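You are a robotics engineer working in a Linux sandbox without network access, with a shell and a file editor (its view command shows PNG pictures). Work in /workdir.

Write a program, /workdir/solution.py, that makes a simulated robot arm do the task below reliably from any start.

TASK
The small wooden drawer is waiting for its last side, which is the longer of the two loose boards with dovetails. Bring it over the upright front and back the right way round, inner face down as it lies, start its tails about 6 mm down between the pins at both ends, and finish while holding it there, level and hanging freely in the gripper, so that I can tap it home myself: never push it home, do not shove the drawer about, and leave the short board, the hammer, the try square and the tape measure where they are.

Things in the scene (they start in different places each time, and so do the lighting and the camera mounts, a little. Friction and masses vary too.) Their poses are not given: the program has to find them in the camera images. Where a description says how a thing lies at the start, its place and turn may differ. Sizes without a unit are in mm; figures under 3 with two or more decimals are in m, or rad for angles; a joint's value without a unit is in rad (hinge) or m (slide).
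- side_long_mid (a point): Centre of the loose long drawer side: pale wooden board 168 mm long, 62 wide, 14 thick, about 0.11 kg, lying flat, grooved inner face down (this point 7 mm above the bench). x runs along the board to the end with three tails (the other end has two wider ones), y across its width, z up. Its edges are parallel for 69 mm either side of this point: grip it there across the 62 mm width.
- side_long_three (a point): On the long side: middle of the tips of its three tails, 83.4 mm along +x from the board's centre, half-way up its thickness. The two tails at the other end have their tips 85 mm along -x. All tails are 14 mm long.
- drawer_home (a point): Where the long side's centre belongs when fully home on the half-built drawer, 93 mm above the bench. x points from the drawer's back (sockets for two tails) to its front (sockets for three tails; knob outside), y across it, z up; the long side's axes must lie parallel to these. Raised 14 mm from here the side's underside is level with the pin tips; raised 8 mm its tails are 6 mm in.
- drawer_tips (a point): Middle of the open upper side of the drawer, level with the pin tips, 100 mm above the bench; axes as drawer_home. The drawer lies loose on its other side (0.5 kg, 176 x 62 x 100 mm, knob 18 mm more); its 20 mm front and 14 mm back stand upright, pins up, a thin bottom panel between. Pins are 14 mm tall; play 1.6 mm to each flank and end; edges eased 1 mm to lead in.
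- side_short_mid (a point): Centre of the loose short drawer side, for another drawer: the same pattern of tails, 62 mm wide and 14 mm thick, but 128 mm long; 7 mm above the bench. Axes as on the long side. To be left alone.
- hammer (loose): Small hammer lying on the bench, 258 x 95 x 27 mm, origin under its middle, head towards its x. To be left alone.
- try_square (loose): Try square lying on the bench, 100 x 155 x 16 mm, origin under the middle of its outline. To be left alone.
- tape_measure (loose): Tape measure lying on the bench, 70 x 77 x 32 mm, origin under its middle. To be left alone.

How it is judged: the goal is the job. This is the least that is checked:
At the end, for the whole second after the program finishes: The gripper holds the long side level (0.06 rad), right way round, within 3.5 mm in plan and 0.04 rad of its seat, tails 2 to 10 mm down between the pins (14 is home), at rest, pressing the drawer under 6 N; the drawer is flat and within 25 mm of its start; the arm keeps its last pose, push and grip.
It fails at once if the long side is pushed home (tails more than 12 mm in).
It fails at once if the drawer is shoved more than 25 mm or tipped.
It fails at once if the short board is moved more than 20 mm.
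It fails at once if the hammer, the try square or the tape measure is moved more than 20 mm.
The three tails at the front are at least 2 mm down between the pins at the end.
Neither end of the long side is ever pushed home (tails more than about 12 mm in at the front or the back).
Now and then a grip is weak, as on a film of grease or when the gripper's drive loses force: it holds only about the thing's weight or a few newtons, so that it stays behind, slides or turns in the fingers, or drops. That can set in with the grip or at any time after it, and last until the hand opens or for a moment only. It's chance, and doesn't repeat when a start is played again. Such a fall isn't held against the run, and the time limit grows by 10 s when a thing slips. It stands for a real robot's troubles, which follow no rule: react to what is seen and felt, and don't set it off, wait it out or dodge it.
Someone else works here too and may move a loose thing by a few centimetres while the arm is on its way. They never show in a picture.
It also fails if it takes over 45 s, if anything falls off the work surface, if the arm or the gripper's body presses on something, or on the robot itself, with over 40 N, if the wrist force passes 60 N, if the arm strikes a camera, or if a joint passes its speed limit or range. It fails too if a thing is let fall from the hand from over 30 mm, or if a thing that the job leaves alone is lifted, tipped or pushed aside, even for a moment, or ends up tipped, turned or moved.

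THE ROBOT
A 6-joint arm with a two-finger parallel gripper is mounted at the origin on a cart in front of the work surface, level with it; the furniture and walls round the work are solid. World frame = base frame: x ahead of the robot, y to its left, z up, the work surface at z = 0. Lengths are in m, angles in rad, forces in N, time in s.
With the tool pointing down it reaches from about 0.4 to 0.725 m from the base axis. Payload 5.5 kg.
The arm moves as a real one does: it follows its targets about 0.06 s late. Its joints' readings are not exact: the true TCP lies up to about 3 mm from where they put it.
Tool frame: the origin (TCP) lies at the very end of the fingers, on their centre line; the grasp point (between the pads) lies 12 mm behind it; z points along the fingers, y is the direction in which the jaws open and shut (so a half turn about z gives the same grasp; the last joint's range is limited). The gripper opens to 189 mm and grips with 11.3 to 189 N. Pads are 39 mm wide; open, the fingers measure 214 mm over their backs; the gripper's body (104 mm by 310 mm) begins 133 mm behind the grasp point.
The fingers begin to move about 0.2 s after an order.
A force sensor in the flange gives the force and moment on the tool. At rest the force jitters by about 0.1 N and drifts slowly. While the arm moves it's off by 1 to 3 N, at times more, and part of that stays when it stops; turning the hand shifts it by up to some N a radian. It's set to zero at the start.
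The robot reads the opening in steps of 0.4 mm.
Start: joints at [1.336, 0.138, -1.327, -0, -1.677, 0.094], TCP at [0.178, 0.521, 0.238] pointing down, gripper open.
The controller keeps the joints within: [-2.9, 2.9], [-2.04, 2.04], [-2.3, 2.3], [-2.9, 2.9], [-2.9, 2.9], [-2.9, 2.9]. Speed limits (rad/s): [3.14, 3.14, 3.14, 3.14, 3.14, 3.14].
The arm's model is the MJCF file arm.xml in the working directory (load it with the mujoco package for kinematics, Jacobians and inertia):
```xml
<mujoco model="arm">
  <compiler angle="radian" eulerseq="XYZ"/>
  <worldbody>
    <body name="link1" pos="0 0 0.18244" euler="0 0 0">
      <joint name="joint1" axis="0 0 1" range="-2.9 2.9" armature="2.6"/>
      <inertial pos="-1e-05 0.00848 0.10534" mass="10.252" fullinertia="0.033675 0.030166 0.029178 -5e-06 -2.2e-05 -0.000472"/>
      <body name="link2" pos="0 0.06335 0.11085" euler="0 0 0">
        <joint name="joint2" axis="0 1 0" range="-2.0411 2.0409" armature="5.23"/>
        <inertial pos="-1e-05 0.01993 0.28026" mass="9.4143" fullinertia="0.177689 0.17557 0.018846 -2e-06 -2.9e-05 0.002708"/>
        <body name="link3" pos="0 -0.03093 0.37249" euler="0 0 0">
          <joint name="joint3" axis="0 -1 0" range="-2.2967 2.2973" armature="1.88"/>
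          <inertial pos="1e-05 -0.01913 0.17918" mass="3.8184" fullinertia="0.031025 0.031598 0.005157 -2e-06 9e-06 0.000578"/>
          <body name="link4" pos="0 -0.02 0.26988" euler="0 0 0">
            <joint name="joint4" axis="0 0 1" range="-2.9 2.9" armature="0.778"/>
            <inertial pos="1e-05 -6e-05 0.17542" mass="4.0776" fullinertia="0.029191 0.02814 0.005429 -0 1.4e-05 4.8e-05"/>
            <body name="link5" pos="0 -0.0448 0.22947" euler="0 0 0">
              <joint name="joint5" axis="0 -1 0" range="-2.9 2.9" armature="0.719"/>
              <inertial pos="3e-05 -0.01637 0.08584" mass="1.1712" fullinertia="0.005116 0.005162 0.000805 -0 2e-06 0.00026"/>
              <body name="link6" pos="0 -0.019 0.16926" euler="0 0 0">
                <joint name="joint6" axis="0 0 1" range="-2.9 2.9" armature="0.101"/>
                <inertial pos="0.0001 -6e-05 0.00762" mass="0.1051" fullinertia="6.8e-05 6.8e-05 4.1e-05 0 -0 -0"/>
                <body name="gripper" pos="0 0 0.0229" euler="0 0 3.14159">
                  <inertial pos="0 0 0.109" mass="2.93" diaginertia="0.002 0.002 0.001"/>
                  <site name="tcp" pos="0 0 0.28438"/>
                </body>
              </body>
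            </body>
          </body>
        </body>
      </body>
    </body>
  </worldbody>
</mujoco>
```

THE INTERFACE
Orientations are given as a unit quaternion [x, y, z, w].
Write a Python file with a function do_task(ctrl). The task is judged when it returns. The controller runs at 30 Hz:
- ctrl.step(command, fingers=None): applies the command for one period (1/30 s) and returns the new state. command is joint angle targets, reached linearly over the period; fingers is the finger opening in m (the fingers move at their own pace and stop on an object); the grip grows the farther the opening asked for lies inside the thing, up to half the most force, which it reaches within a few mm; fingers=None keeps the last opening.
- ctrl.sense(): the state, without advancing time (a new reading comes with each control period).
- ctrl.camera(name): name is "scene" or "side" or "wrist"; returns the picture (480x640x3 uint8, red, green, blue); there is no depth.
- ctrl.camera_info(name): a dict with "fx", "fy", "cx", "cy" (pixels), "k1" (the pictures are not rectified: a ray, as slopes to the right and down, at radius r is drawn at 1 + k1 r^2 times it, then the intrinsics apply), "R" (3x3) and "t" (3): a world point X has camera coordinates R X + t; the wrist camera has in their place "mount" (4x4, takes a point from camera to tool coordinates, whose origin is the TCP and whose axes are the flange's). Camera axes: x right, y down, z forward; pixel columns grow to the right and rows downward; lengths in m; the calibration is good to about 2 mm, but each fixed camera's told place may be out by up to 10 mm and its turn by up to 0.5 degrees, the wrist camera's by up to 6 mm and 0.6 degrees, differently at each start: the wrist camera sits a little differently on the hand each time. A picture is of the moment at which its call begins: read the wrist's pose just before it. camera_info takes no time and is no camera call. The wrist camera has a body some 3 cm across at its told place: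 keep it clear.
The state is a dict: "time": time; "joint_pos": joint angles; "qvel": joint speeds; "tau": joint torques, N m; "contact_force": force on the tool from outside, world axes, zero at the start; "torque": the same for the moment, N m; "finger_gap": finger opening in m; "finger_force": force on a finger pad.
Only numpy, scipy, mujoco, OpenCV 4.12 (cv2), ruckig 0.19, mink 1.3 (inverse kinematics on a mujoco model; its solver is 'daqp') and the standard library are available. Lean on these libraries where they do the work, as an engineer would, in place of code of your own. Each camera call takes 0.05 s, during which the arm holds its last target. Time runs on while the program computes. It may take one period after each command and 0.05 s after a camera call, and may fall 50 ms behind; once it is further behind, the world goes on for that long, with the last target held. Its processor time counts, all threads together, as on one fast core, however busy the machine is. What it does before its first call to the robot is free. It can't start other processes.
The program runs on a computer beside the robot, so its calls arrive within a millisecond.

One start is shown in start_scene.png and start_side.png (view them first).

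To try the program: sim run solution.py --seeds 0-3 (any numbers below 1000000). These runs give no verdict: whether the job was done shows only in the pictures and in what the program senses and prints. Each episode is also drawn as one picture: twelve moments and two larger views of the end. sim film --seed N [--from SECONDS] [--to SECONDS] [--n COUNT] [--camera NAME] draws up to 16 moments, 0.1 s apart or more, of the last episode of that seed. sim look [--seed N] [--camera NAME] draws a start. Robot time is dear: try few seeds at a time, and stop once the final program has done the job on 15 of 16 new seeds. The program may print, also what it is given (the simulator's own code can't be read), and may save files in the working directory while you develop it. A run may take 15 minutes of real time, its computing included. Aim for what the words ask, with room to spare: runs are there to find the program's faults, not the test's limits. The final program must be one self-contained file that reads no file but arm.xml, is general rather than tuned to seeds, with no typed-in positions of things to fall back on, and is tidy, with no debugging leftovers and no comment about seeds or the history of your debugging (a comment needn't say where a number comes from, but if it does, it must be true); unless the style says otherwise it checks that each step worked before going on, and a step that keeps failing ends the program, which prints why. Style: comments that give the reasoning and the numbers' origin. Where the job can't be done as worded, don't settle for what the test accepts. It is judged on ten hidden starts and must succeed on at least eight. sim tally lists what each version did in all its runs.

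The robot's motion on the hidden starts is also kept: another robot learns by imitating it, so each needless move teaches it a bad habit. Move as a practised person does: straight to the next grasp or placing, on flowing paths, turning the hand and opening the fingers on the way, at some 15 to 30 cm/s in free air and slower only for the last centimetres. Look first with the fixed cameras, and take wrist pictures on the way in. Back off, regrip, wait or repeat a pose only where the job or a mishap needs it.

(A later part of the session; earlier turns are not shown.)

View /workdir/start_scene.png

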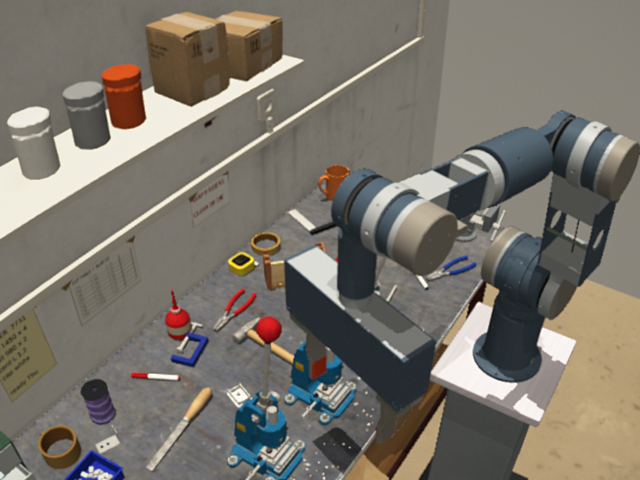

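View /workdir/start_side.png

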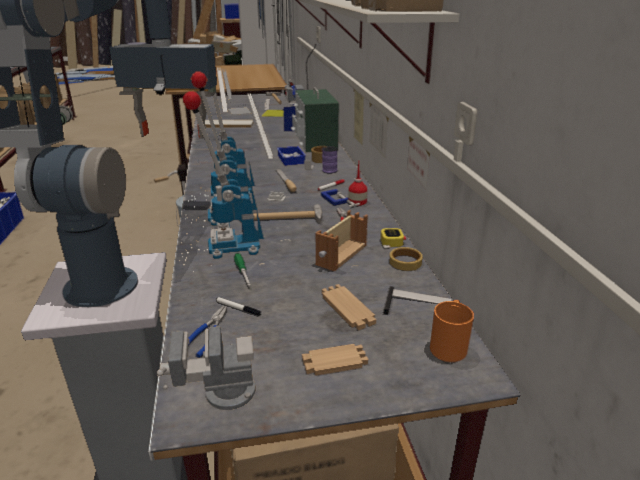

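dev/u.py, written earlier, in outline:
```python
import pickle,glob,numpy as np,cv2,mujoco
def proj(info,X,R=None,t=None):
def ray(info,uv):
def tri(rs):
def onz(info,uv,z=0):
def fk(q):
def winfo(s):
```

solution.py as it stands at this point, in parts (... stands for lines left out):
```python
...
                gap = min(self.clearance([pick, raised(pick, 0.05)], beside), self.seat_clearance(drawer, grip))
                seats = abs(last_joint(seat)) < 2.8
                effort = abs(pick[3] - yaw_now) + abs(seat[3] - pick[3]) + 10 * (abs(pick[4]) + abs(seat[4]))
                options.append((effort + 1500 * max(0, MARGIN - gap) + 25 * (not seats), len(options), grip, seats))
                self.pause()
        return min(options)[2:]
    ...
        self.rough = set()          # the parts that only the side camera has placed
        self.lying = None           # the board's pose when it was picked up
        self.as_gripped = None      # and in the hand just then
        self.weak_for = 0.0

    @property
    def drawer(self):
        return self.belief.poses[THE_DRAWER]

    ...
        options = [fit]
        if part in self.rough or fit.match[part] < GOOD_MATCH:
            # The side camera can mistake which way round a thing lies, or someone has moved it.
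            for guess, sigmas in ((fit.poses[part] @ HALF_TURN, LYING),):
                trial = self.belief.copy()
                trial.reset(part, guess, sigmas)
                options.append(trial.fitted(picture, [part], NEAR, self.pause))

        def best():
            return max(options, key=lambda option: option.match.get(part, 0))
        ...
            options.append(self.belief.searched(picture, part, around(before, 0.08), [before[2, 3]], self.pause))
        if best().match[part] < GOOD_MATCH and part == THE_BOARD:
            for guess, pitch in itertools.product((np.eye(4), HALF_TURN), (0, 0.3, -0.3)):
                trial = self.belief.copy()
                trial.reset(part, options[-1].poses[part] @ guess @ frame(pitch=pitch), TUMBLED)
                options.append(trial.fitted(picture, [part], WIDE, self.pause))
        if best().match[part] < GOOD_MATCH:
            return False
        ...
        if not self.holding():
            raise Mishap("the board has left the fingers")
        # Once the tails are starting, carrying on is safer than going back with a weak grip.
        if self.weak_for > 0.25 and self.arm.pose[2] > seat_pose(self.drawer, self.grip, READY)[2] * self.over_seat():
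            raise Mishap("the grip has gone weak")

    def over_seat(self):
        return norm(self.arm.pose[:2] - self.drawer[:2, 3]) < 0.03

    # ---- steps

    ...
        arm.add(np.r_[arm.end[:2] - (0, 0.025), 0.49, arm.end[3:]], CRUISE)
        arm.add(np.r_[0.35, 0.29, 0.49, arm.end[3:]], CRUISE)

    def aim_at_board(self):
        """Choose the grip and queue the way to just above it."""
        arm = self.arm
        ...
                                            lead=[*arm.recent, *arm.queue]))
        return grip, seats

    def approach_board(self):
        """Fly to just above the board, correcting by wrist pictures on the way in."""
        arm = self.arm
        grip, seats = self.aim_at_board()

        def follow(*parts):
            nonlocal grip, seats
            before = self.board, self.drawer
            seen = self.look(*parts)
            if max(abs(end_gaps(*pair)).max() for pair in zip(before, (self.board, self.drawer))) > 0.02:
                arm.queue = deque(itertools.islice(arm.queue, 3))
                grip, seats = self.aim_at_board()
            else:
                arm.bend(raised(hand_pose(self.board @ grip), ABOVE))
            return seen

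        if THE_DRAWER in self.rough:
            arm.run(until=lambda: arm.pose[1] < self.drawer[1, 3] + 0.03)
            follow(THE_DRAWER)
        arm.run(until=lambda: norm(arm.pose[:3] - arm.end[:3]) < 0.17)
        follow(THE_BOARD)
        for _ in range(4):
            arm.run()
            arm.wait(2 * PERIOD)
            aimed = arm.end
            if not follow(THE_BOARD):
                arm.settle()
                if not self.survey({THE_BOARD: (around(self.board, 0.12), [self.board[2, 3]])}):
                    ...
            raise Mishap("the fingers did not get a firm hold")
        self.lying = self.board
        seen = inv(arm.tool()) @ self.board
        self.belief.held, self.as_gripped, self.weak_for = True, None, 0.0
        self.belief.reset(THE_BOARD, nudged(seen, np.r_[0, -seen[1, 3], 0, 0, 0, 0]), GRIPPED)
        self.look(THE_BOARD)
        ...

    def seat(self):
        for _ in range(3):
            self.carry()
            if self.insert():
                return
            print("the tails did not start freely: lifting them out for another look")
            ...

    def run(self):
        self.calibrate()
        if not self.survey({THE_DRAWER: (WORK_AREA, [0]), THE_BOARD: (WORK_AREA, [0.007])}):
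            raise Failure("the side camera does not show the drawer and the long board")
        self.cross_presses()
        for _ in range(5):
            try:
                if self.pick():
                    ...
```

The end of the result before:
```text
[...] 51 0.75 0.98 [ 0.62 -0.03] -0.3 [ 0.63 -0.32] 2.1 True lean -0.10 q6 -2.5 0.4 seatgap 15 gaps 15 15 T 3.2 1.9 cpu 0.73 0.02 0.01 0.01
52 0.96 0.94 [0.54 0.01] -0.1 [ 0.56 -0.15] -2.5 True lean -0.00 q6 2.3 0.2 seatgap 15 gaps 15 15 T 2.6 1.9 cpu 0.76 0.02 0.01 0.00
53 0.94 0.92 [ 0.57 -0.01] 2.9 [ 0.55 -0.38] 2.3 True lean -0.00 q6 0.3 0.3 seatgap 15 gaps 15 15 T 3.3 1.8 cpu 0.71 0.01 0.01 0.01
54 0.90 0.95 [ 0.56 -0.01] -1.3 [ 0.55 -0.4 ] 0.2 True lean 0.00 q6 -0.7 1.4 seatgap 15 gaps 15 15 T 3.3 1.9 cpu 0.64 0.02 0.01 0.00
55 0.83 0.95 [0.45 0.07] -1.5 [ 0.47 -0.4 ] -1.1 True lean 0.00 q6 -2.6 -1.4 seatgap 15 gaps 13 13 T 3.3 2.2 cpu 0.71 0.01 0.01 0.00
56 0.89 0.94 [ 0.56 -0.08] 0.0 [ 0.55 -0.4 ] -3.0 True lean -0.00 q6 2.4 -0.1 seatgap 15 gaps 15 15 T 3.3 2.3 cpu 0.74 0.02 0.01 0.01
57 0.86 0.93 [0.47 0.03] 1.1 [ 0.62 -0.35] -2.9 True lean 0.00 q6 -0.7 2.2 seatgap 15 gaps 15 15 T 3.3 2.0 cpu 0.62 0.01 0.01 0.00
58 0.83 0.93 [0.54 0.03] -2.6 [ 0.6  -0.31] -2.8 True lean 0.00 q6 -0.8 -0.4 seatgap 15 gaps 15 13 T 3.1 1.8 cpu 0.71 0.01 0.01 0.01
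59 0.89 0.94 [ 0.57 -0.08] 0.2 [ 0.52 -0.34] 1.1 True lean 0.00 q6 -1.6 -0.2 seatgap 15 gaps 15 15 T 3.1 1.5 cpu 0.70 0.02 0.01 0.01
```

```bash
cd /workdir; cat dev/part1.py dev/part2.py > solution.py; python - <<'E'
s=open('solution.py').read()
def rep(a,b):
    global s
    assert s.count(a)==1,(s.count(a),a);s=s.replace(a,b)
rep('''                options.append((effort + 1500 * max(0, MARGIN - gap) + 25 * (not seats), len(options), grip, seats))''',
'''                lack = max(0, MARGIN - gap) / MM
                options.append((effort + 0.3 * lack + 0.1 * lack ** 2 + 25 * (not seats), len(options), grip, seats))''')
rep('''        if self.weak_for > 0.25 and self.arm.pose[2] > seat_pose(self.drawer, self.grip, READY)[2] * self.over_seat():
            raise Mishap("the grip has gone weak")

    def over_seat(self):
        return norm(self.arm.pose[:2] - self.drawer[:2, 3]) < 0.03
''','''        if self.weak_for > 0.25 and not self.starting:
            raise Mishap("the grip has gone weak")
''')
rep('''        self.weak_for = 0.0

''','''        self.weak_for = 0.0
        self.starting = False       # the board is coming down onto the pins

''')
rep('''            self.carry()
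            if self.insert():''','''            self.starting = False
            self.carry()
            self.starting = True
            if self.insert():''')
rep('''        self.belief.held, self.as_gripped, self.weak_for = True, None, 0.0''','''        self.belief.held, self.as_gripped, self.weak_for, self.starting = True, None, 0.0, False''')
rep('''        if not self.survey({THE_DRAWER: (WORK_AREA, [0]), THE_BOARD: (WORK_AREA, [0.007])}):
            raise Failure("the side camera does not show the drawer and the long board")
        self.cross_presses()
''','''        self.cross_presses()        # this runs while the side picture is worked out
        if not self.survey({THE_DRAWER: (WORK_AREA, [0]), THE_BOARD: (WORK_AREA, [0.007])}):
            raise Failure("the side camera does not show the drawer and the long board")
''')
a=s.index("    def aim_at_board");b=s.index("        if THE_DRAWER in self.rough:\n")
s=s[:a]+'''    def approach_board(self):
        """Fly to just above the board, correcting by wrist pictures on the way in."""
        arm = self.arm
        yaw_at_first, grip, seats = arm.end[3], None, None

        def aim():
            nonlocal grip, seats
            under_way = grip is not None
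            grip, seats = self.planner.choose_grip(self.board, self.drawer, yaw_at_first)
            goal = raised(hand_pose(self.board @ grip), ABOVE)
            if under_way and abs(end_gaps(hand_frame(arm.end), hand_frame(goal))).max() < 0.02:
                return arm.bend(goal)
            if under_way:
                arm.queue = deque(itertools.islice(arm.queue, 4))
            far = norm(goal[:2] - arm.end[:2]) > 0.08
            rises, drops = ((0.13, 0.06), (goal[2] + 0.07, 0)) if far else ((0, 0.13), (0, 0.13))
            arm.queue.extend(self.planner.route(arm.end, goal, rises, drops, self.drawer,
                                                lead=[*arm.recent, *arm.queue]))

        def follow(part):
            seen = self.look(part)
            aim()
            return seen

        aim()
'''+s[b:]
rep('''                grip, seats = self.aim_at_board()
            elif''','''                aim()
            elif''')
rep('''            for guess, sigmas in ((fit.poses[part] @ HALF_TURN, LYING),):
                trial = self.belief.copy()
                trial.reset(part, guess, sigmas)
                options.append(trial.fitted(picture, [part], NEAR, self.pause))
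''','''            trial = self.belief.copy()
            trial.reset(part, fit.poses[part] @ HALF_TURN, LYING)
            options.append(trial.fitted(picture, [part], NEAR, self.pause))
''')
open('solution.py','w').write(s)
E
cat > dev/tail.py <<'E'

import pickle as _pk
_do=do_task
class _C:
    def __init__(s,c): s.c=c;s.log=[];s.shots=[]
    def sense(s): return s.c.sense()
    def camera_info(s,n): return s.c.camera_info(n)
    def step(s,q,f=None):
        f=_hook(s,f)
        st=s.c.step(q,f);s.log.append((np.array(q),f,st));return st
    def camera(s,n):
        st=s.c.sense();im=s.c.camera(n);s.shots.append(dict(cam=n,s=st,img=im,info=s.c.camera_info(n)));return im
def _hook(s,f): return f
_look=Job.look
def _lk(j,*parts):
    t=j.arm.state['time'];c=j.ctrl;r=None
    try:
        r=_look(j,*parts);return r
    finally:
        b=j.belief;c.shots[-1].update(poses=b.poses,held=b.held);D,B=b.poses[1],b.poses[2];np.set_printoptions(precision=1,suppress=True,linewidth=200)
        e=lambda T:np.r_[T[:3,3],Rotation.from_matrix(T[:3,:3]).as_euler('ZYX')]*1e3
        x=f'{t:5.2f} {parts}->{r} m={[round(float(v),2) for v in b.match.values()]} tcp{j.last_tool[:3,3]*1e3}'
        if 1 in parts:x+=f' D{e(D)}'
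        if 2 in parts:x+=f' G{e(j.grip)}' if b.held else f' B{e(B)}'
        if b.held and 1 in parts:x+=f' mis{end_gaps(D@frame((0,0,HOME+STARTED)),j.last_tool@B).ravel()*1e3}'
        if _V: print(x,f"Fz {j.arm.state['contact_force'][2]:.1f} ff {j.arm.state['finger_force']:.0f}")
_V=True
Job.look=_lk
def do_task(ctrl):
    c=_C(ctrl);name='data/r_%05d.pkl'%(int(abs(ctrl.camera_info('side')['t'][0])*1e7)%100000)
    try:
        _do(c)
    finally:
        T=np.array([l[2]['time'] for l in c.log]);dt=np.diff(T)
        for _ in range(0):pass
        print(name,'end %.1f'%T[-1],'stalls',[(round(a,1),round(b,2)) for a,b in zip(T,dt) if b>.09 or .04<b<.08],'pics',len(c.shots))
        _pk.dump((c.shots,c.log),open(name,'wb'))
E
cat > go.sh <<'E'
cat solution.py dev/tail.py $2 > dev/run.py; sim run dev/run.py --seeds $1 | sed 's/np.float64//g'
E
sh go.sh 1
```

```text
seed 1: ran (12.62 s)
  peaks (forces smoothed over 0.04 s; joint_speed as a share of its limit): {'wrist_N': 8.4, 'joint_speed': 0.44}
  printed:
     3.30 (1,)->[1] m=[0.94] tcp[444.1  55.5 359. ] D[ 558.7   26.5   -0.4 -840.1    1.     3.2] Fz -1.2 ff 0
     4.72 (2,)->[2] m=[0.95] tcp[ 566.1 -257.6  175.9] B[ 609.2 -360.5    7.6 2664.4   -1.2    1.6] Fz 0.3 ff 0
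     5.43 (2,)->[2] m=[0.95] tcp[ 613.8 -364.7   87.8] B[ 609.3 -360.7    7.8 2664.8   -2.9   -0.2] Fz 0.8 ff 0
     6.65 (2,)->[2] m=[0.93] tcp[ 609.4 -360.7    4. ] G[   0.3    0.    -3.6 3140.6   -1.1   -1. ] Fz -0.4 ff 96
     7.00 (2,)->[2] m=[0.93] tcp[ 605.6 -358.7    5.7] G[   0.3    0.    -3.5 3140.5   -2.    -1.8] Fz -6.3 ff 95
     8.82 (2, 1)->[2, 1] m=[0.9] tcp[544.5 -78.  126.3] D[ 560.7   26.6   -0.  -842.5    0.4    2.6] G[   0.5    0.    -3.5 3140.5   -2.6   -2.2] mis[  46.9 -133.9   29.5   86.7  -28.3   28.7] Fz -1.5 ff 94
     9.13 (2, 1)->[2, 1] m=[0.93] tcp[551.8 -14.1 124.3] D[ 560.4   26.6   -0.  -842.4    1.3    2.8] G[   0.4    0.    -3.6 3140.6   -3.6   -2.6] mis[ 21.2 -54.1  27.5  26.8 -12.1  26.5] Fz -0.9 ff 94
     9.92 (2, 1)->[2, 1] m=[0.96] tcp[560.8  26.7 108.9] D[ 560.8   26.4   -0.2 -842.2    0.     3.1] G[   0.4    0.    -3.5 3140.2   -4.8   -2.8] mis[-0.7  0.6 11.5 -0.7  0.5 11.6] Fz -2.3 ff 95
    11.27 (2, 1)->[2, 1] m=[0.96] tcp[560.9  24.9  97.4] D[ 560.9   26.3   -0.4 -842.    -0.4    3.1] G[   0.4    0.    -3.4 3140.    -6.    -3.2] mis[ 0.7 -0.7  0.3  0.7 -0.6  0. ] Fz -1.4 ff 95
    Holding the side with its tails 5.7 mm in at the front and 6.0 mm at the back.
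    data/r_71108.pkl end 11.3 stalls [] pics 11
seed 1 drawn, picture: /workdir/pics/film_5_1.png
1 run
```

View /workdir/pics/film_5_1.png

```bash
cd /workdir; cat > dev/lg.py <<'E'
from u import *
import sys
np.set_printoptions(precision=1,suppress=True,linewidth=200)
sh,log=pickle.load(open(f'data/r_{sys.argv[1]}.pkl','rb'));t0,t1=map(float,sys.argv[2:4]);k=int(sys.argv[4]) if len(sys.argv)>4 else 1
pp=None
for i,(q,f,s) in enumerate(log):
    p=fk(s['joint_pos'])[:3,3]
    if t0<=s['time']<=t1 and i%k==0 and pp is not None:
        print(f"{s['time']:.2f}",p*1e3,'cmd-meas',(fk(q)[:3,3]-p)*1e3,f"v {np.linalg.norm(p-pp[0])/(s['time']-pp[1])*1e3:.0f}",'F',s['contact_force'],f"gap {s['finger_gap']*1e3:.1f} ff {s['finger_force']:.1f}",f)
    pp=p,s['time']
E
python dev/lg.py 71108 0 5.4 4; python dev/lg.py 71108 5.4 7.4; python dev/lg.py 71108 9 12
```

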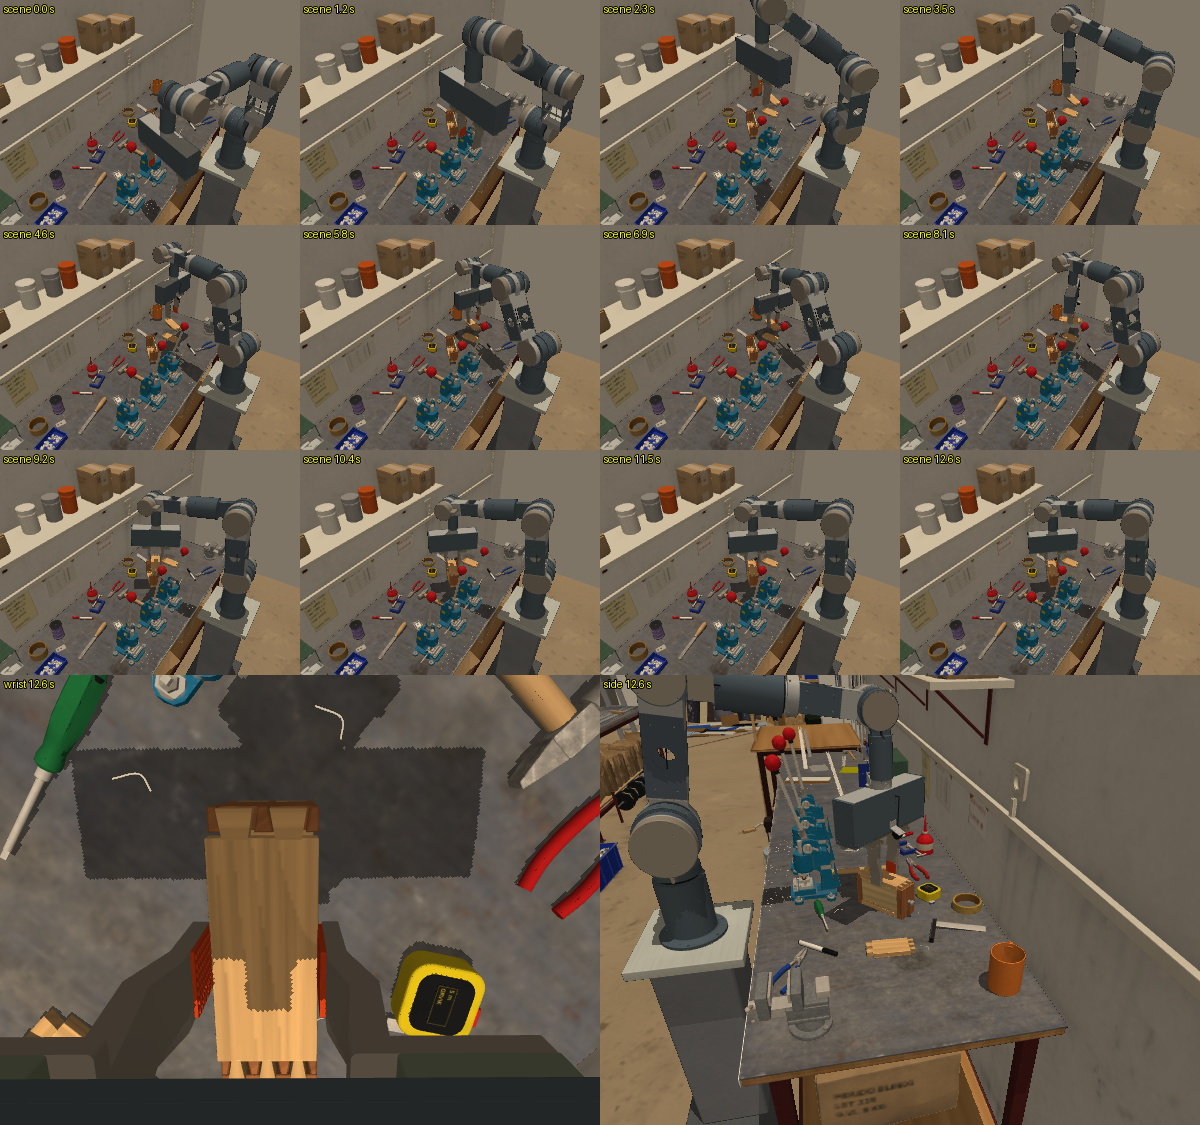

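```text
0.27 [177.4 520.3 238.1] cmd-meas [ 0.  -0.2  2.9] v 3 F [-0.2 -0.  -2.4] gap 188.4 ff 0.0 0.078
0.40 [177.1 518.7 247.7] cmd-meas [ 0.4 -0.1  8.1] v 122 F [ 0.3  0.3 -2.5] gap 169.9 ff 0.0 0.078
0.53 [176.6 516.7 273.2] cmd-meas [ 0.9 -1.1 12.3] v 227 F [-1.4  1.7 -1.2] gap 131.4 ff 0.0 0.078
0.67 [176.3 513.5 308.5] cmd-meas [ 1.2 -1.5 13.7] v 279 F [-0.8  0.4 -1.5] gap 91.5 ff 0.0 0.078
0.80 [176.3 509.9 345.9] cmd-meas [ 1.2 -1.5 13.5] v 282 F [-0.2 -0.5  0.2] gap 78.8 ff 0.0 0.078
0.93 [176.3 506.2 383.3] cmd-meas [ 1.2 -1.5 13.4] v 282 F [-0.9  0.4 -0.5] gap 78.0 ff 0.0 0.078
1.07 [176.3 502.5 420.7] cmd-meas [ 1.3 -1.7 13.2] v 280 F [-1.2  0.1  0.5] gap 78.0 ff 0.0 0.078
1.20 [177.7 497.2 455.6] cmd-meas [ 3.  -3.4 10.6] v 250 F [-1.2  1.4  1.2] gap 78.0 ff 0.0 0.078
1.33 [185.9 485.  479.7] cmd-meas [ 6.7 -7.2  5.2] v 203 F [-1.1  1.9  3.1] gap 78.0 ff 0.0 0.078
1.47 [204.5 464.8 489.5] cmd-meas [  8.8 -12.1   0.3] v 247 F [-0.1  3.4  1. ] gap 78.0 ff 0.0 0.078
1.60 [227.2 435.5 492. ] cmd-meas [  9.8 -11.   -2. ] v 278 F [-0.9  1.8 -1.1] gap 78.0 ff 0.0 0.078
1.73 [251.1 407.2 492.2] cmd-meas [  9.6 -11.   -2.2] v 278 F [-0.2  0.8 -0.6] gap 78.0 ff 0.0 0.078
1.87 [275.  379.  492.2] cmd-meas [  9.6 -11.1  -2.2] v 277 F [-0.5  0.7  2.8] gap 78.0 ff 0.0 0.078
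2.00 [298.8 350.7 492.2] cmd-meas [  9.5 -11.1  -2.2] v 277 F [ 0.   0.5 -0.4] gap 78.0 ff 0.0 0.078
2.13 [322.3 322.4 491.6] cmd-meas [  9.  -11.3  -3. ] v 275 F [-1.   1.9  0.4] gap 78.0 ff 0.0 0.078
2.27 [343.3 293.5 487.1] cmd-meas [  7.2 -11.8  -5.4] v 268 F [1.9 0.3 1.9] gap 78.0 ff 0.0 0.078
2.40 [359.7 263.6 475.7] cmd-meas [  5.4 -12.3  -8.1] v 273 F [ 0.7 -0.8  2.3] gap 78.0 ff 0.0 0.078
2.53 [372.8 233.  459.5] cmd-meas [  4.8 -12.5  -9.3] v 281 F [-1.   1.2  0.6] gap 78.0 ff 0.0 0.078
2.67 [385.2 202.1 442. ] cmd-meas [  4.7 -12.5  -9.4] v 281 F [-0.8 -0.   1.7] gap 78.0 ff 0.0 0.078
2.80 [397.6 171.3 424.4] cmd-meas [  4.5 -12.6  -9.5] v 282 F [-1.6 -0.9  1.5] gap 78.0 ff 0.0 0.078
2.93 [410.  140.4 406.7] cmd-meas [  4.3 -12.7  -9.6] v 283 F [-2.5 -0.6  1.3] gap 78.0 ff 0.0 0.078
3.07 [422.5 109.6 389.1] cmd-meas [  4.2 -12.7  -9.6] v 282 F [-2.9 -0.9 -0.3] gap 78.0 ff 0.0 0.078
3.20 [434.9  78.7 371.4] cmd-meas [  4.  -12.7  -9.6] v 283 F [-1.  -0.6 -1.3] gap 78.0 ff 0.0 0.078
3.38 [448.7  43.4 352.9] cmd-meas [ 2.5 -8.4 -8.8] v 171 F [-5.4  5.6  2.7] gap 78.0 ff 0.0 0.078
3.52 [459.6  17.  338.6] cmd-meas [  3.8 -12.8 -12.1] v 280 F [-5.6 -0.6  0.5] gap 78.0 ff 0.0 0.078
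3.65 [472.1 -14.  320.8] cmd-meas [  3.6 -12.7 -12. ] v 284 F [-3.6 -0.6 -1.9] gap 78.0 ff 0.0 0.078
3.78 [484.6 -45.  303.1] cmd-meas [  3.3 -12.6 -12. ] v 283 F [-3.2  0.4  0.5] gap 78.0 ff 0.0 0.078
3.92 [497.  -75.8 285.6] cmd-meas [  3.1 -12.5 -12. ] v 281 F [-5.7  0.1 -0.6] gap 78.0 ff 0.0 0.078
4.05 [ 507.4 -106.2  265.6] cmd-meas [  4.8 -12.6  -9.5] v 286 F [-4.2  0.8  1.2] gap 78.0 ff 0.0 0.078
4.18 [ 517.5 -136.3  245.6] cmd-meas [  6.8 -12.9  -6.9] v 279 F [-5.6 -0.6 -0.1] gap 78.0 ff 0.0 0.078
4.32 [ 529.6 -166.6  228.1] cmd-meas [  6.8 -13.1  -6.9] v 277 F [-4.4 -0.5 -0.3] gap 78.0 ff 0.0 0.078
4.45 [ 541.7 -196.9  210.7] cmd-meas [  6.7 -13.3  -6.9] v 278 F [-6.2  0.2  1.1] gap 78.0 ff 0.0 0.078
4.58 [ 553.9 -227.2  193.3] cmd-meas [  6.6 -13.4  -6.9] v 278 F [-5.5 -0.4  1.3] gap 78.0 ff 0.0 0.078
4.72 [ 566.1 -257.6  175.9] cmd-meas [  6.5 -13.6  -6.9] v 277 F [-5.6 -0.   0.3] gap 78.0 ff 0.0 0.078
4.90 [ 578.7 -287.8  159.2] cmd-meas [  6.  -13.7  -7.6] v 269 F [-6.7  2.   1.2] gap 78.0 ff 0.0 0.078
5.03 [ 590.6 -317.8  141.3] cmd-meas [  5.8 -13.1  -7.1] v 273 F [-7.3  0.1  0.8] gap 78.0 ff 0.0 0.078
5.17 [ 601.  -343.9  123.3] cmd-meas [ 4.6 -9.7 -7.2] v 230 F [-6.7 -0.9  0.6] gap 78.0 ff 0.0 0.078
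5.30 [ 607.3 -359.   104.2] cmd-meas [ 2.5 -4.5 -7.7] v 171 F [-7.9 -0.9 -0.9] gap 78.0 ff 0.0 0.078
5.40 [ 613.1 -364.4   92.6] cmd-meas [ -2.9   0.3 -11.8] v 133 F [-5.7 -0.9  2. ] gap 78.0 ff 0.0 0.078
5.43 [ 613.8 -364.7   87.8] cmd-meas [ -3.7   1.  -12.2] v 146 F [-5.   1.2  0.8] gap 78.0 ff 0.0 0.078
5.52 [ 612.6 -364.2   78.3] cmd-meas [-2.7  0.9 -7.8] v 115 F [-7.7  1.5  2.9] gap 78.0 ff 0.0 0.078
5.55 [ 612.2 -364.    75.2] cmd-meas [-2.4  1.2 -9.6] v 95 F [-6.3  1.6  3.9] gap 78.0 ff 0.0 0.078
5.58 [ 611.9 -363.8   70.9] cmd-meas [-2.2  1.5 -9.8] v 130 F [-6.5  2.   1.7] gap 78.0 ff 0.0 0.078
5.62 [ 611.5 -363.6   66. ] cmd-meas [-1.9  1.7 -9.1] v 148 F [-7.3  2.2  0.1] gap 78.0 ff 0.0 0.078
5.65 [ 610.9 -363.3   61.1] cmd-meas [-1.4  1.8 -8. ] v 148 F [-6.4  1.9 -1.6] gap 78.0 ff 0.0 0.078
5.68 [ 610.3 -363.    56.5] cmd-meas [-0.9  1.7 -6.9] v 139 F [-7.2  2.  -1.6] gap 78.0 ff 0.0 0.078
5.72 [ 609.8 -362.7   52.4] cmd-meas [-0.4  1.7 -5.9] v 125 F [-8.   1.8 -2. ] gap 78.0 ff 0.0 0.078
5.75 [ 609.3 -362.5   48.7] cmd-meas [-0.   1.6 -5.2] v 111 F [-7.1  3.1 -1.2] gap 78.0 ff 0.0 0.078
5.78 [ 609.1 -362.3   45.4] cmd-meas [ 0.2  1.6 -4.7] v 100 F [-7.1  1.9 -1.1] gap 78.0 ff 0.0 0.078
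5.82 [ 609.  -362.1   42.4] cmd-meas [ 0.4  1.4 -4.4] v 91 F [-7.7  1.8 -0.9] gap 78.0 ff 0.0 0.078
5.85 [ 608.9 -362.    39.5] cmd-meas [ 0.4  1.3 -4.3] v 86 F [-7.3  1.8 -0.1] gap 78.0 ff 0.0 0.078
5.88 [ 609.  -361.8   36.7] cmd-meas [ 0.4  1.2 -4.3] v 84 F [-7.4  1.9 -0. ] gap 78.0 ff 0.0 0.078
5.92 [ 609.  -361.7   33.9] cmd-meas [ 0.3  1.1 -4.4] v 84 F [-7.7  2.  -0.1] gap 78.0 ff 0.0 0.078
5.95 [ 609.1 -361.6   31.1] cmd-meas [ 0.3  1.  -4.4] v 86 F [-7.9  1.9 -0.2] gap 78.0 ff 0.0 0.078
5.98 [ 609.1 -361.5   28.2] cmd-meas [ 0.2  0.8 -4.4] v 88 F [-8.4  1.   0.1] gap 78.0 ff 0.0 0.078
6.02 [ 609.2 -361.4   25.2] cmd-meas [ 0.2  0.7 -4.3] v 89 F [-7.1  2.2  0. ] gap 78.0 ff 0.0 0.078
6.05 [ 609.2 -361.3   22.3] cmd-meas [ 0.2  0.6 -4.1] v 88 F [-6.6  1.2  0.5] gap 78.0 ff 0.0 0.078
6.08 [ 609.2 -361.2   19.4] cmd-meas [ 0.2  0.5 -3.7] v 85 F [-6.3  1.3  0.2] gap 78.0 ff 0.0 0.078
6.12 [ 609.2 -361.    16.8] cmd-meas [ 0.2  0.4 -3.3] v 79 F [-7.   2.2 -0.5] gap 78.0 ff 0.0 0.078
6.15 [ 609.2 -360.9   14.4] cmd-meas [ 0.2  0.3 -2.9] v 73 F [-7.   2.  -0.6] gap 78.0 ff 0.0 0.078
6.18 [ 609.2 -360.9   12.2] cmd-meas [ 0.2  0.2 -2.5] v 64 F [-7.2  1.7 -0.5] gap 78.0 ff 0.0 0.078
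6.22 [ 609.2 -360.8   10.4] cmd-meas [ 0.2  0.2 -2. ] v 56 F [-7.4  2.2 -0.1] gap 78.0 ff 0.0 0.078
6.25 [ 609.2 -360.7    8.8] cmd-meas [ 0.2  0.1 -1.6] v 47 F [-7.2  2.3 -0.1] gap 78.0 ff 0.0 0.078
6.28 [ 609.2 -360.7    7.5] cmd-meas [ 0.2  0.1 -1.3] v 39 F [-7.2  1.8 -0.8] gap 78.0 ff 0.0 0.078
6.32 [ 609.3 -360.6    6.5] cmd-meas [ 0.2  0.1 -1. ] v 31 F [-7.5  1.7 -0.9] gap 78.0 ff 0.0 0.078
6.35 [ 609.3 -360.6    5.7] cmd-meas [ 0.1  0.1 -0.8] v 24 F [-7.5  1.6 -0.8] gap 78.0 ff 0.0 0.078
6.38 [ 609.3 -360.6    5.1] cmd-meas [ 0.1  0.1 -0.6] v 18 F [-7.6  1.8 -0.6] gap 78.0 ff 0.0 0.05
6.42 [ 609.4 -360.6    4.6] cmd-meas [ 0.1  0.1 -0.4] v 13 F [-7.2  1.8 -0.1] gap 78.0 ff 0.0 0.05
6.45 [ 609.4 -360.6    4.3] cmd-meas [ 0.   0.1 -0.3] v 9 F [-7.2  1.6 -0.2] gap 78.0 ff 0.0 0.05
6.48 [ 609.4 -360.6    4.1] cmd-meas [ 0.   0.1 -0.2] v 5 F [-7.   1.7 -0.2] gap 78.0 ff 0.0 0.05
6.52 [ 609.4 -360.7    4.1] cmd-meas [-0.   0.1 -0.1] v 3 F [-7.3  1.6  0.1] gap 78.0 ff 0.0 0.05
6.55 [ 609.4 -360.7    4. ] cmd-meas [-0.   0.1 -0.1] v 1 F [-7.   1.8  0.1] gap 78.0 ff 0.0 0.05
6.58 [ 609.4 -360.7    4. ] cmd-meas [-0.   0.1 -0.1] v 0 F [-7.1  1.7  0.2] gap 74.4 ff 0.0 0.05
6.62 [ 609.4 -360.7    4. ] cmd-meas [-0.1  0.1 -0.1] v 0 F [-7.1  1.8  0.3] gap 67.9 ff 0.0 0.05
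6.65 [ 609.4 -360.7    4. ] cmd-meas [-0.1  0.1 -0.2] v 0 F [-6.2  3.6 -0.4] gap 61.7 ff 95.8 0.05
6.73 [ 609.4 -360.7    4. ] cmd-meas [-0.1  0.1 -0.1] v 0 F [-7.3  1.8  0.6] gap 61.7 ff 94.5 0.05
6.77 [ 609.4 -360.7    4. ] cmd-meas [-0.1  0.1 -0.1] v 0 F [-7.1  1.7  0.6] gap 61.7 ff 94.5 0.05
6.80 [ 609.4 -360.7    4. ] cmd-meas [-0.1  0.1  0.3] v 0 F [-7.2  1.9  0.3] gap 61.7 ff 94.5 0.05
6.83 [ 609.4 -360.7    4. ] cmd-meas [-0.1  0.1  0.9] v 0 F [-7.1  1.7  0.5] gap 61.7 ff 94.5 0.05
6.87 [ 609.4 -360.7    4. ] cmd-meas [-0.1  0.1  2.1] v 0 F [-7.1  1.8  0.4] gap 61.7 ff 94.5 0.05
6.90 [ 609.4 -360.7    4. ] cmd-meas [-0.1  0.1  4. ] v 0 F [-6.1  1.2  0. ] gap 61.7 ff 94.5 0.05
6.93 [ 608.8 -360.4    4. ] cmd-meas [ 0.4 -0.2  6.6] v 20 F [-5.1  0.7  0.6] gap 61.7 ff 94.5 0.05
6.97 [ 607.3 -359.6    4.2] cmd-meas [ 2.1 -1.  10.1] v 52 F [-6.7  1.8 -2.2] gap 61.7 ff 94.5 0.05
7.00 [ 605.6 -358.7    5.7] cmd-meas [ 3.7 -1.9 12.7] v 72 F [-8.6  2.2 -6.3] gap 61.7 ff 94.5 0.05
7.08 [ 605.4 -358.6   12.3] cmd-meas [ 4. -2. 11.] v 80 F [-6.8  1.5 -4. ] gap 61.7 ff 94.5 0.05
7.12 [ 605.8 -358.8   15.7] cmd-meas [ 3.6 -1.8 13.2] v 101 F [-7.7  2.8 -6.1] gap 61.7 ff 94.5 0.05
7.15 [ 606.  -358.9   20.8] cmd-meas [ 3.4 -1.7 14.4] v 153 F [-7.7  3.3 -5.4] gap 61.7 ff 94.5 0.05
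7.18 [ 606.3 -359.1   27.3] cmd-meas [ 3.  -1.5 14.7] v 195 F [-8.4  2.2 -4.2] gap 61.7 ff 94.5 0.05
7.22 [ 606.8 -359.3   34.4] cmd-meas [ 2.6 -1.3 14.6] v 215 F [-6.8  2.1 -2.9] gap 61.7 ff 94.5 0.05
7.25 [ 607.2 -359.5   41.8] cmd-meas [ 2.2 -1.1 14.5] v 223 F [-7.   1.2 -2.1] gap 61.7 ff 94.5 0.05
7.28 [ 607.4 -359.7   49.3] cmd-meas [ 1.9 -1.  14.3] v 226 F [-6.7  0.1 -2.1] gap 61.7 ff 94.5 0.05
7.32 [ 607.6 -359.7   56.9] cmd-meas [ 1.7 -0.9 14.2] v 226 F [-7.5  0.6 -1.2] gap 61.7 ff 94.5 0.05
7.35 [ 607.7 -359.8   64.4] cmd-meas [ 1.6 -0.7 14. ] v 226 F [-8.4  0.8 -0.8] gap 61.7 ff 94.5 0.05
7.38 [ 607.7 -359.8   71.9] cmd-meas [ 1.4 -0.3 13.6] v 223 F [-7.7  1.1 -0.7] gap 61.7 ff 94.5 0.05
9.00 [548.2 -45.5 126.1] cmd-meas [ 1.9 13.5 -3. ] v 233 F [ 1.8  0.6 -0.6] gap 61.7 ff 94.4 0.05
9.03 [548.6 -37.5 125.4] cmd-meas [ 2.8 13.7 -2.3] v 242 F [ 1.3  1.4 -2.4] gap 61.7 ff 94.4 0.05
9.07 [549.3 -29.5 124.7] cmd-meas [ 3.5 13.6 -1.6] v 242 F [ 0.5  3.1 -2.5] gap 61.7 ff 94.4 0.05
9.10 [550.4 -21.7 124.4] cmd-meas [ 3.7 13.2 -1.3] v 238 F [ 1.   2.9 -2.2] gap 61.7 ff 94.4 0.05
9.13 [551.8 -14.1 124.3] cmd-meas [ 3.6 12.7 -1.1] v 231 F [ 1.2  4.8 -0.9] gap 61.7 ff 94.5 0.05
9.22 [554.1  -2.9 124.3] cmd-meas [ 2.4  7.8 -1.1] v 137 F [ 1.1 -1.8 -0.6] gap 61.7 ff 94.5 0.05
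9.25 [555.1   0.9 124.3] cmd-meas [ 2.5  9.5 -1.1] v 118 F [ 2.1  1.2 -0.7] gap 61.7 ff 94.5 0.05
9.28 [556.4   5.6 124.4] cmd-meas [ 2.2  9.4 -1.1] v 146 F [ 2.6  4.5 -0.7] gap 61.7 ff 94.5 0.05
9.32 [557.6  10.2 124.4] cmd-meas [ 1.7  8.4 -1.2] v 144 F [ 2.5  6.  -1.6] gap 61.7 ff 94.5 0.05
9.35 [558.7  14.2 124.4] cmd-meas [ 1.1  7.2 -1.3] v 124 F [ 2.   5.8 -0.9] gap 61.7 ff 94.5 0.05
9.38 [559.6  17.4 124.4] cmd-meas [ 0.7  6.  -1.5] v 99 F [ 1.4  6.4 -1.2] gap 61.7 ff 94.5 0.05
9.42 [560.1  19.7 124.3] cmd-meas [ 0.4  4.9 -1.7] v 73 F [ 2.3  7.  -1.3] gap 61.7 ff 94.5 0.05
9.45 [560.4  21.4 124. ] cmd-meas [ 0.2  4.1 -1.9] v 50 F [ 2.3  5.2 -0.5] gap 61.7 ff 94.5 0.05
9.48 [560.4  22.7 123.5] cmd-meas [ 0.3  3.1 -2.1] v 42 F [ 2.6  6.  -0.8] gap 61.7 ff 94.5 0.05
9.52 [560.2  23.6 122.9] cmd-meas [ 0.5  2.7 -2.4] v 35 F [ 1.4  5.3 -0.9] gap 61.7 ff 94.5 0.05
9.55 [559.9  24.2 122.1] cmd-meas [ 0.9  2.3 -2.8] v 31 F [ 2.1  5.5 -0.9] gap 61.7 ff 94.5 0.05
9.58 [559.6  24.7 121.3] cmd-meas [ 1.2  2.  -3.3] v 29 F [ 0.7  4.8 -0.5] gap 61.7 ff 94.5 0.05
9.62 [559.8  25.2 120.6] cmd-meas [ 1.1  1.6 -3.9] v 29 F [ 0.2  4.6 -1. ] gap 61.7 ff 94.5 0.05
9.65 [560.9  25.8 119.9] cmd-meas [ 0.1  1.2 -4.7] v 41 F [ 1.5  4.2 -1.3] gap 61.7 ff 94.5 0.05
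9.68 [562.3  26.3 119.3] cmd-meas [-1.4  0.7 -5.7] v 50 F [ 2.1  4.5 -1.3] gap 61.7 ff 94.5 0.05
9.72 [563.6  26.7 118.4] cmd-meas [-2.8  0.3 -6.4] v 46 F [4.  4.9 0.8] gap 61.7 ff 94.5 0.05
9.75 [563.9  26.8 117. ] cmd-meas [-3.6  0.  -6.5] v 45 F [3.2 4.9 0.7] gap 61.7 ff 94.5 0.05
9.78 [563.6  26.9 115.2] cmd-meas [-3.6 -0.1 -6. ] v 55 F [ 2.6  4.3 -0.4] gap 61.7 ff 94.5 0.05
9.82 [562.9  26.9 113.3] cmd-meas [-3.3 -0.2 -5.2] v 61 F [ 2.7  4.6 -0.8] gap 61.7 ff 94.5 0.05
9.85 [562.1  26.9 111.5] cmd-meas [-2.8 -0.3 -4.3] v 58 F [ 1.8  4.5 -1.5] gap 61.7 ff 94.5 0.05
9.88 [561.4  26.8 110. ] cmd-meas [-2.2 -0.3 -3.4] v 50 F [ 1.8  4.4 -2. ] gap 61.7 ff 94.5 0.05
9.92 [560.8  26.7 108.9] cmd-meas [-1.7 -0.3 -2.6] v 39 F [ 1.4  4.6 -2.3] gap 61.7 ff 94.5 0.05
10.00 [559.9  26.6 107.4] cmd-meas [-0.9 -0.3 -1.3] v 20 F [ 2.   4.7 -1.6] gap 61.7 ff 94.5 0.05
10.03 [559.8  26.6 107.1] cmd-meas [-0.7 -0.4 -1. ] v 9 F [ 2.1  4.5 -1.5] gap 61.7 ff 94.5 0.05
10.07 [559.7  26.6 106.9] cmd-meas [-0.5 -0.4 -0.6] v 7 F [ 2.1  4.7 -1.7] gap 61.7 ff 94.5 0.05
10.10 [559.7  26.6 106.8] cmd-meas [-0.3 -0.5 -0.4] v 3 F [ 2.   4.7 -1.6] gap 61.7 ff 94.5 0.05
10.13 [559.7  26.6 106.8] cmd-meas [-0.2 -0.6 -0.2] v 1 F [ 1.9  4.5 -1.2] gap 61.7 ff 94.5 0.05
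10.17 [559.7  26.6 106.7] cmd-meas [-0.1 -0.7 -0.1] v 1 F [ 2.   4.6 -0.8] gap 61.7 ff 94.5 0.05
10.20 [559.7  26.6 106.7] cmd-meas [ 0.  -0.8 -0. ] v 2 F [ 2.3  4.4 -0.9] gap 61.7 ff 94.5 0.05
10.23 [559.8  26.6 106.7] cmd-meas [ 0.1 -0.9  0. ] v 2 F [ 2.1  4.5 -0.8] gap 61.7 ff 94.5 0.05
10.27 [559.9  26.6 106.6] cmd-meas [ 0.1 -1.  -0. ] v 3 F [ 2.4  4.5 -1.1] gap 61.7 ff 94.5 0.05
10.30 [560.   26.6 106.5] cmd-meas [ 0.2 -1.1 -0. ] v 4 F [ 2.3  4.4 -1. ] gap 61.7 ff 94.5 0.05
10.33 [560.   26.6 106.4] cmd-meas [ 0.2 -1.2 -0.1] v 5 F [ 2.2  4.5 -1.2] gap 61.7 ff 94.5 0.05
10.37 [560.1  26.6 106.2] cmd-meas [ 0.2 -1.3 -0.2] v 6 F [ 2.1  4.5 -1. ] gap 61.7 ff 94.5 0.05
10.40 [560.2  26.6 106. ] cmd-meas [ 0.2 -1.4 -0.3] v 8 F [ 2.3  4.8 -1.1] gap 61.7 ff 94.5 0.05
10.43 [560.3  26.7 105.7] cmd-meas [ 0.2 -1.5 -0.4] v 9 F [ 2.2  4.6 -0.4] gap 61.7 ff 94.5 0.05
10.47 [560.4  26.7 105.4] cmd-meas [ 0.2 -1.6 -0.5] v 10 F [ 2.2  4.5 -1. ] gap 61.7 ff 94.5 0.05
10.50 [560.5  26.6 105. ] cmd-meas [ 0.2 -1.7 -0.6] v 10 F [ 2.3  4.7 -1. ] gap 61.7 ff 94.5 0.05
10.53 [560.5  26.5 104.7] cmd-meas [ 0.1 -1.7 -0.7] v 11 F [ 2.3  4.6 -1.3] gap 61.7 ff 94.5 0.05
10.57 [560.6  26.4 104.4] cmd-meas [ 0.1 -1.6 -0.9] v 12 F [ 2.1  4.8 -1.4] gap 61.7 ff 94.5 0.05
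10.60 [560.7  26.2 104. ] cmd-meas [ 0.  -1.5 -1.1] v 12 F [ 2.2  4.5 -0.4] gap 61.7 ff 94.5 0.05
10.63 [560.7  26.1 103.5] cmd-meas [-0.  -1.5 -1.1] v 16 F [ 2.4  4.6 -1.3] gap 61.7 ff 94.5 0.05
10.67 [560.7  26.  102.9] cmd-meas [ 0.  -1.4 -1.1] v 17 F [ 1.9  4.7 -0.9] gap 61.7 ff 94.5 0.05
10.70 [560.7  25.9 102.3] cmd-meas [ 0.  -1.3 -1. ] v 18 F [ 2.   4.5 -0.8] gap 61.7 ff 94.5 0.05
10.73 [560.7  25.9 101.7] cmd-meas [ 0.1 -1.3 -0.9] v 18 F [ 2.   4.5 -1.2] gap 61.7 ff 94.5 0.05
10.77 [560.7  25.8 101.1] cmd-meas [ 0.1 -1.2 -0.8] v 18 F [ 2.   4.5 -1.4] gap 61.7 ff 94.5 0.05
10.80 [560.7  25.8 100.6] cmd-meas [ 0.1 -1.2 -0.8] v 17 F [ 1.8  4.8 -1.2] gap 61.7 ff 94.5 0.05
10.83 [560.7  25.8 100. ] cmd-meas [ 0.2 -1.2 -0.7] v 16 F [ 2.   4.8 -1.2] gap 61.7 ff 94.5 0.05
10.87 [560.7  25.8  99.5] cmd-meas [ 0.2 -1.2 -0.6] v 15 F [ 1.7  4.8 -1.2] gap 61.7 ff 94.5 0.05
10.90 [560.7  25.8  99. ] cmd-meas [ 0.2 -1.2 -0.5] v 14 F [ 2.3  4.8 -0.9] gap 61.7 ff 94.5 0.05
10.93 [560.7  25.8  98.6] cmd-meas [ 0.2 -1.2 -0.4] v 13 F [ 2.1  4.6 -1.1] gap 61.7 ff 94.5 0.05
10.97 [560.7  25.8  98.3] cmd-meas [ 0.2 -1.2 -0.3] v 11 F [ 2.1  4.8 -1. ] gap 61.7 ff 94.5 0.05
11.00 [560.7  25.8  97.9] cmd-meas [ 0.2 -1.2 -0.2] v 10 F [ 2.1  4.3 -1.3] gap 61.7 ff 94.5 0.05
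11.03 [560.7  25.8  97.7] cmd-meas [ 0.2 -1.2 -0.1] v 7 F [ 2.1  4.8 -1. ] gap 61.7 ff 94.5 0.05
11.07 [560.7  25.7  97.5] cmd-meas [ 0.2 -1.1  0. ] v 6 F [ 1.9  5.6 -1.2] gap 61.7 ff 94.5 0.05
11.10 [560.8  25.4  97.4] cmd-meas [ 0.2 -0.7  0. ] v 11 F [ 2.   4.7 -1.1] gap 61.7 ff 94.5 0.05
11.13 [560.8  25.1  97.4] cmd-meas [ 0.1 -0.4  0. ] v 8 F [ 2.1  4.6 -1. ] gap 61.7 ff 94.5 0.05
11.17 [560.9  25.   97.4] cmd-meas [ 0.1 -0.1  0.1] v 4 F [ 2.4  4.3 -1.2] gap 61.7 ff 94.5 0.05
11.20 [560.9  24.9  97.3] cmd-meas [0.1 0.  0.1] v 2 F [ 2.3  4.6 -1.1] gap 61.7 ff 94.5 0.05
11.23 [560.9  24.9  97.3] cmd-meas [0.  0.2 0.1] v 1 F [ 2.1  4.5 -1.1] gap 61.7 ff 94.5 0.05
11.27 [560.9  24.9  97.4] cmd-meas [0.  0.3 0. ] v 0 F [ 2.1  4.7 -1.4] gap 61.7 ff 94.5 0.05
```

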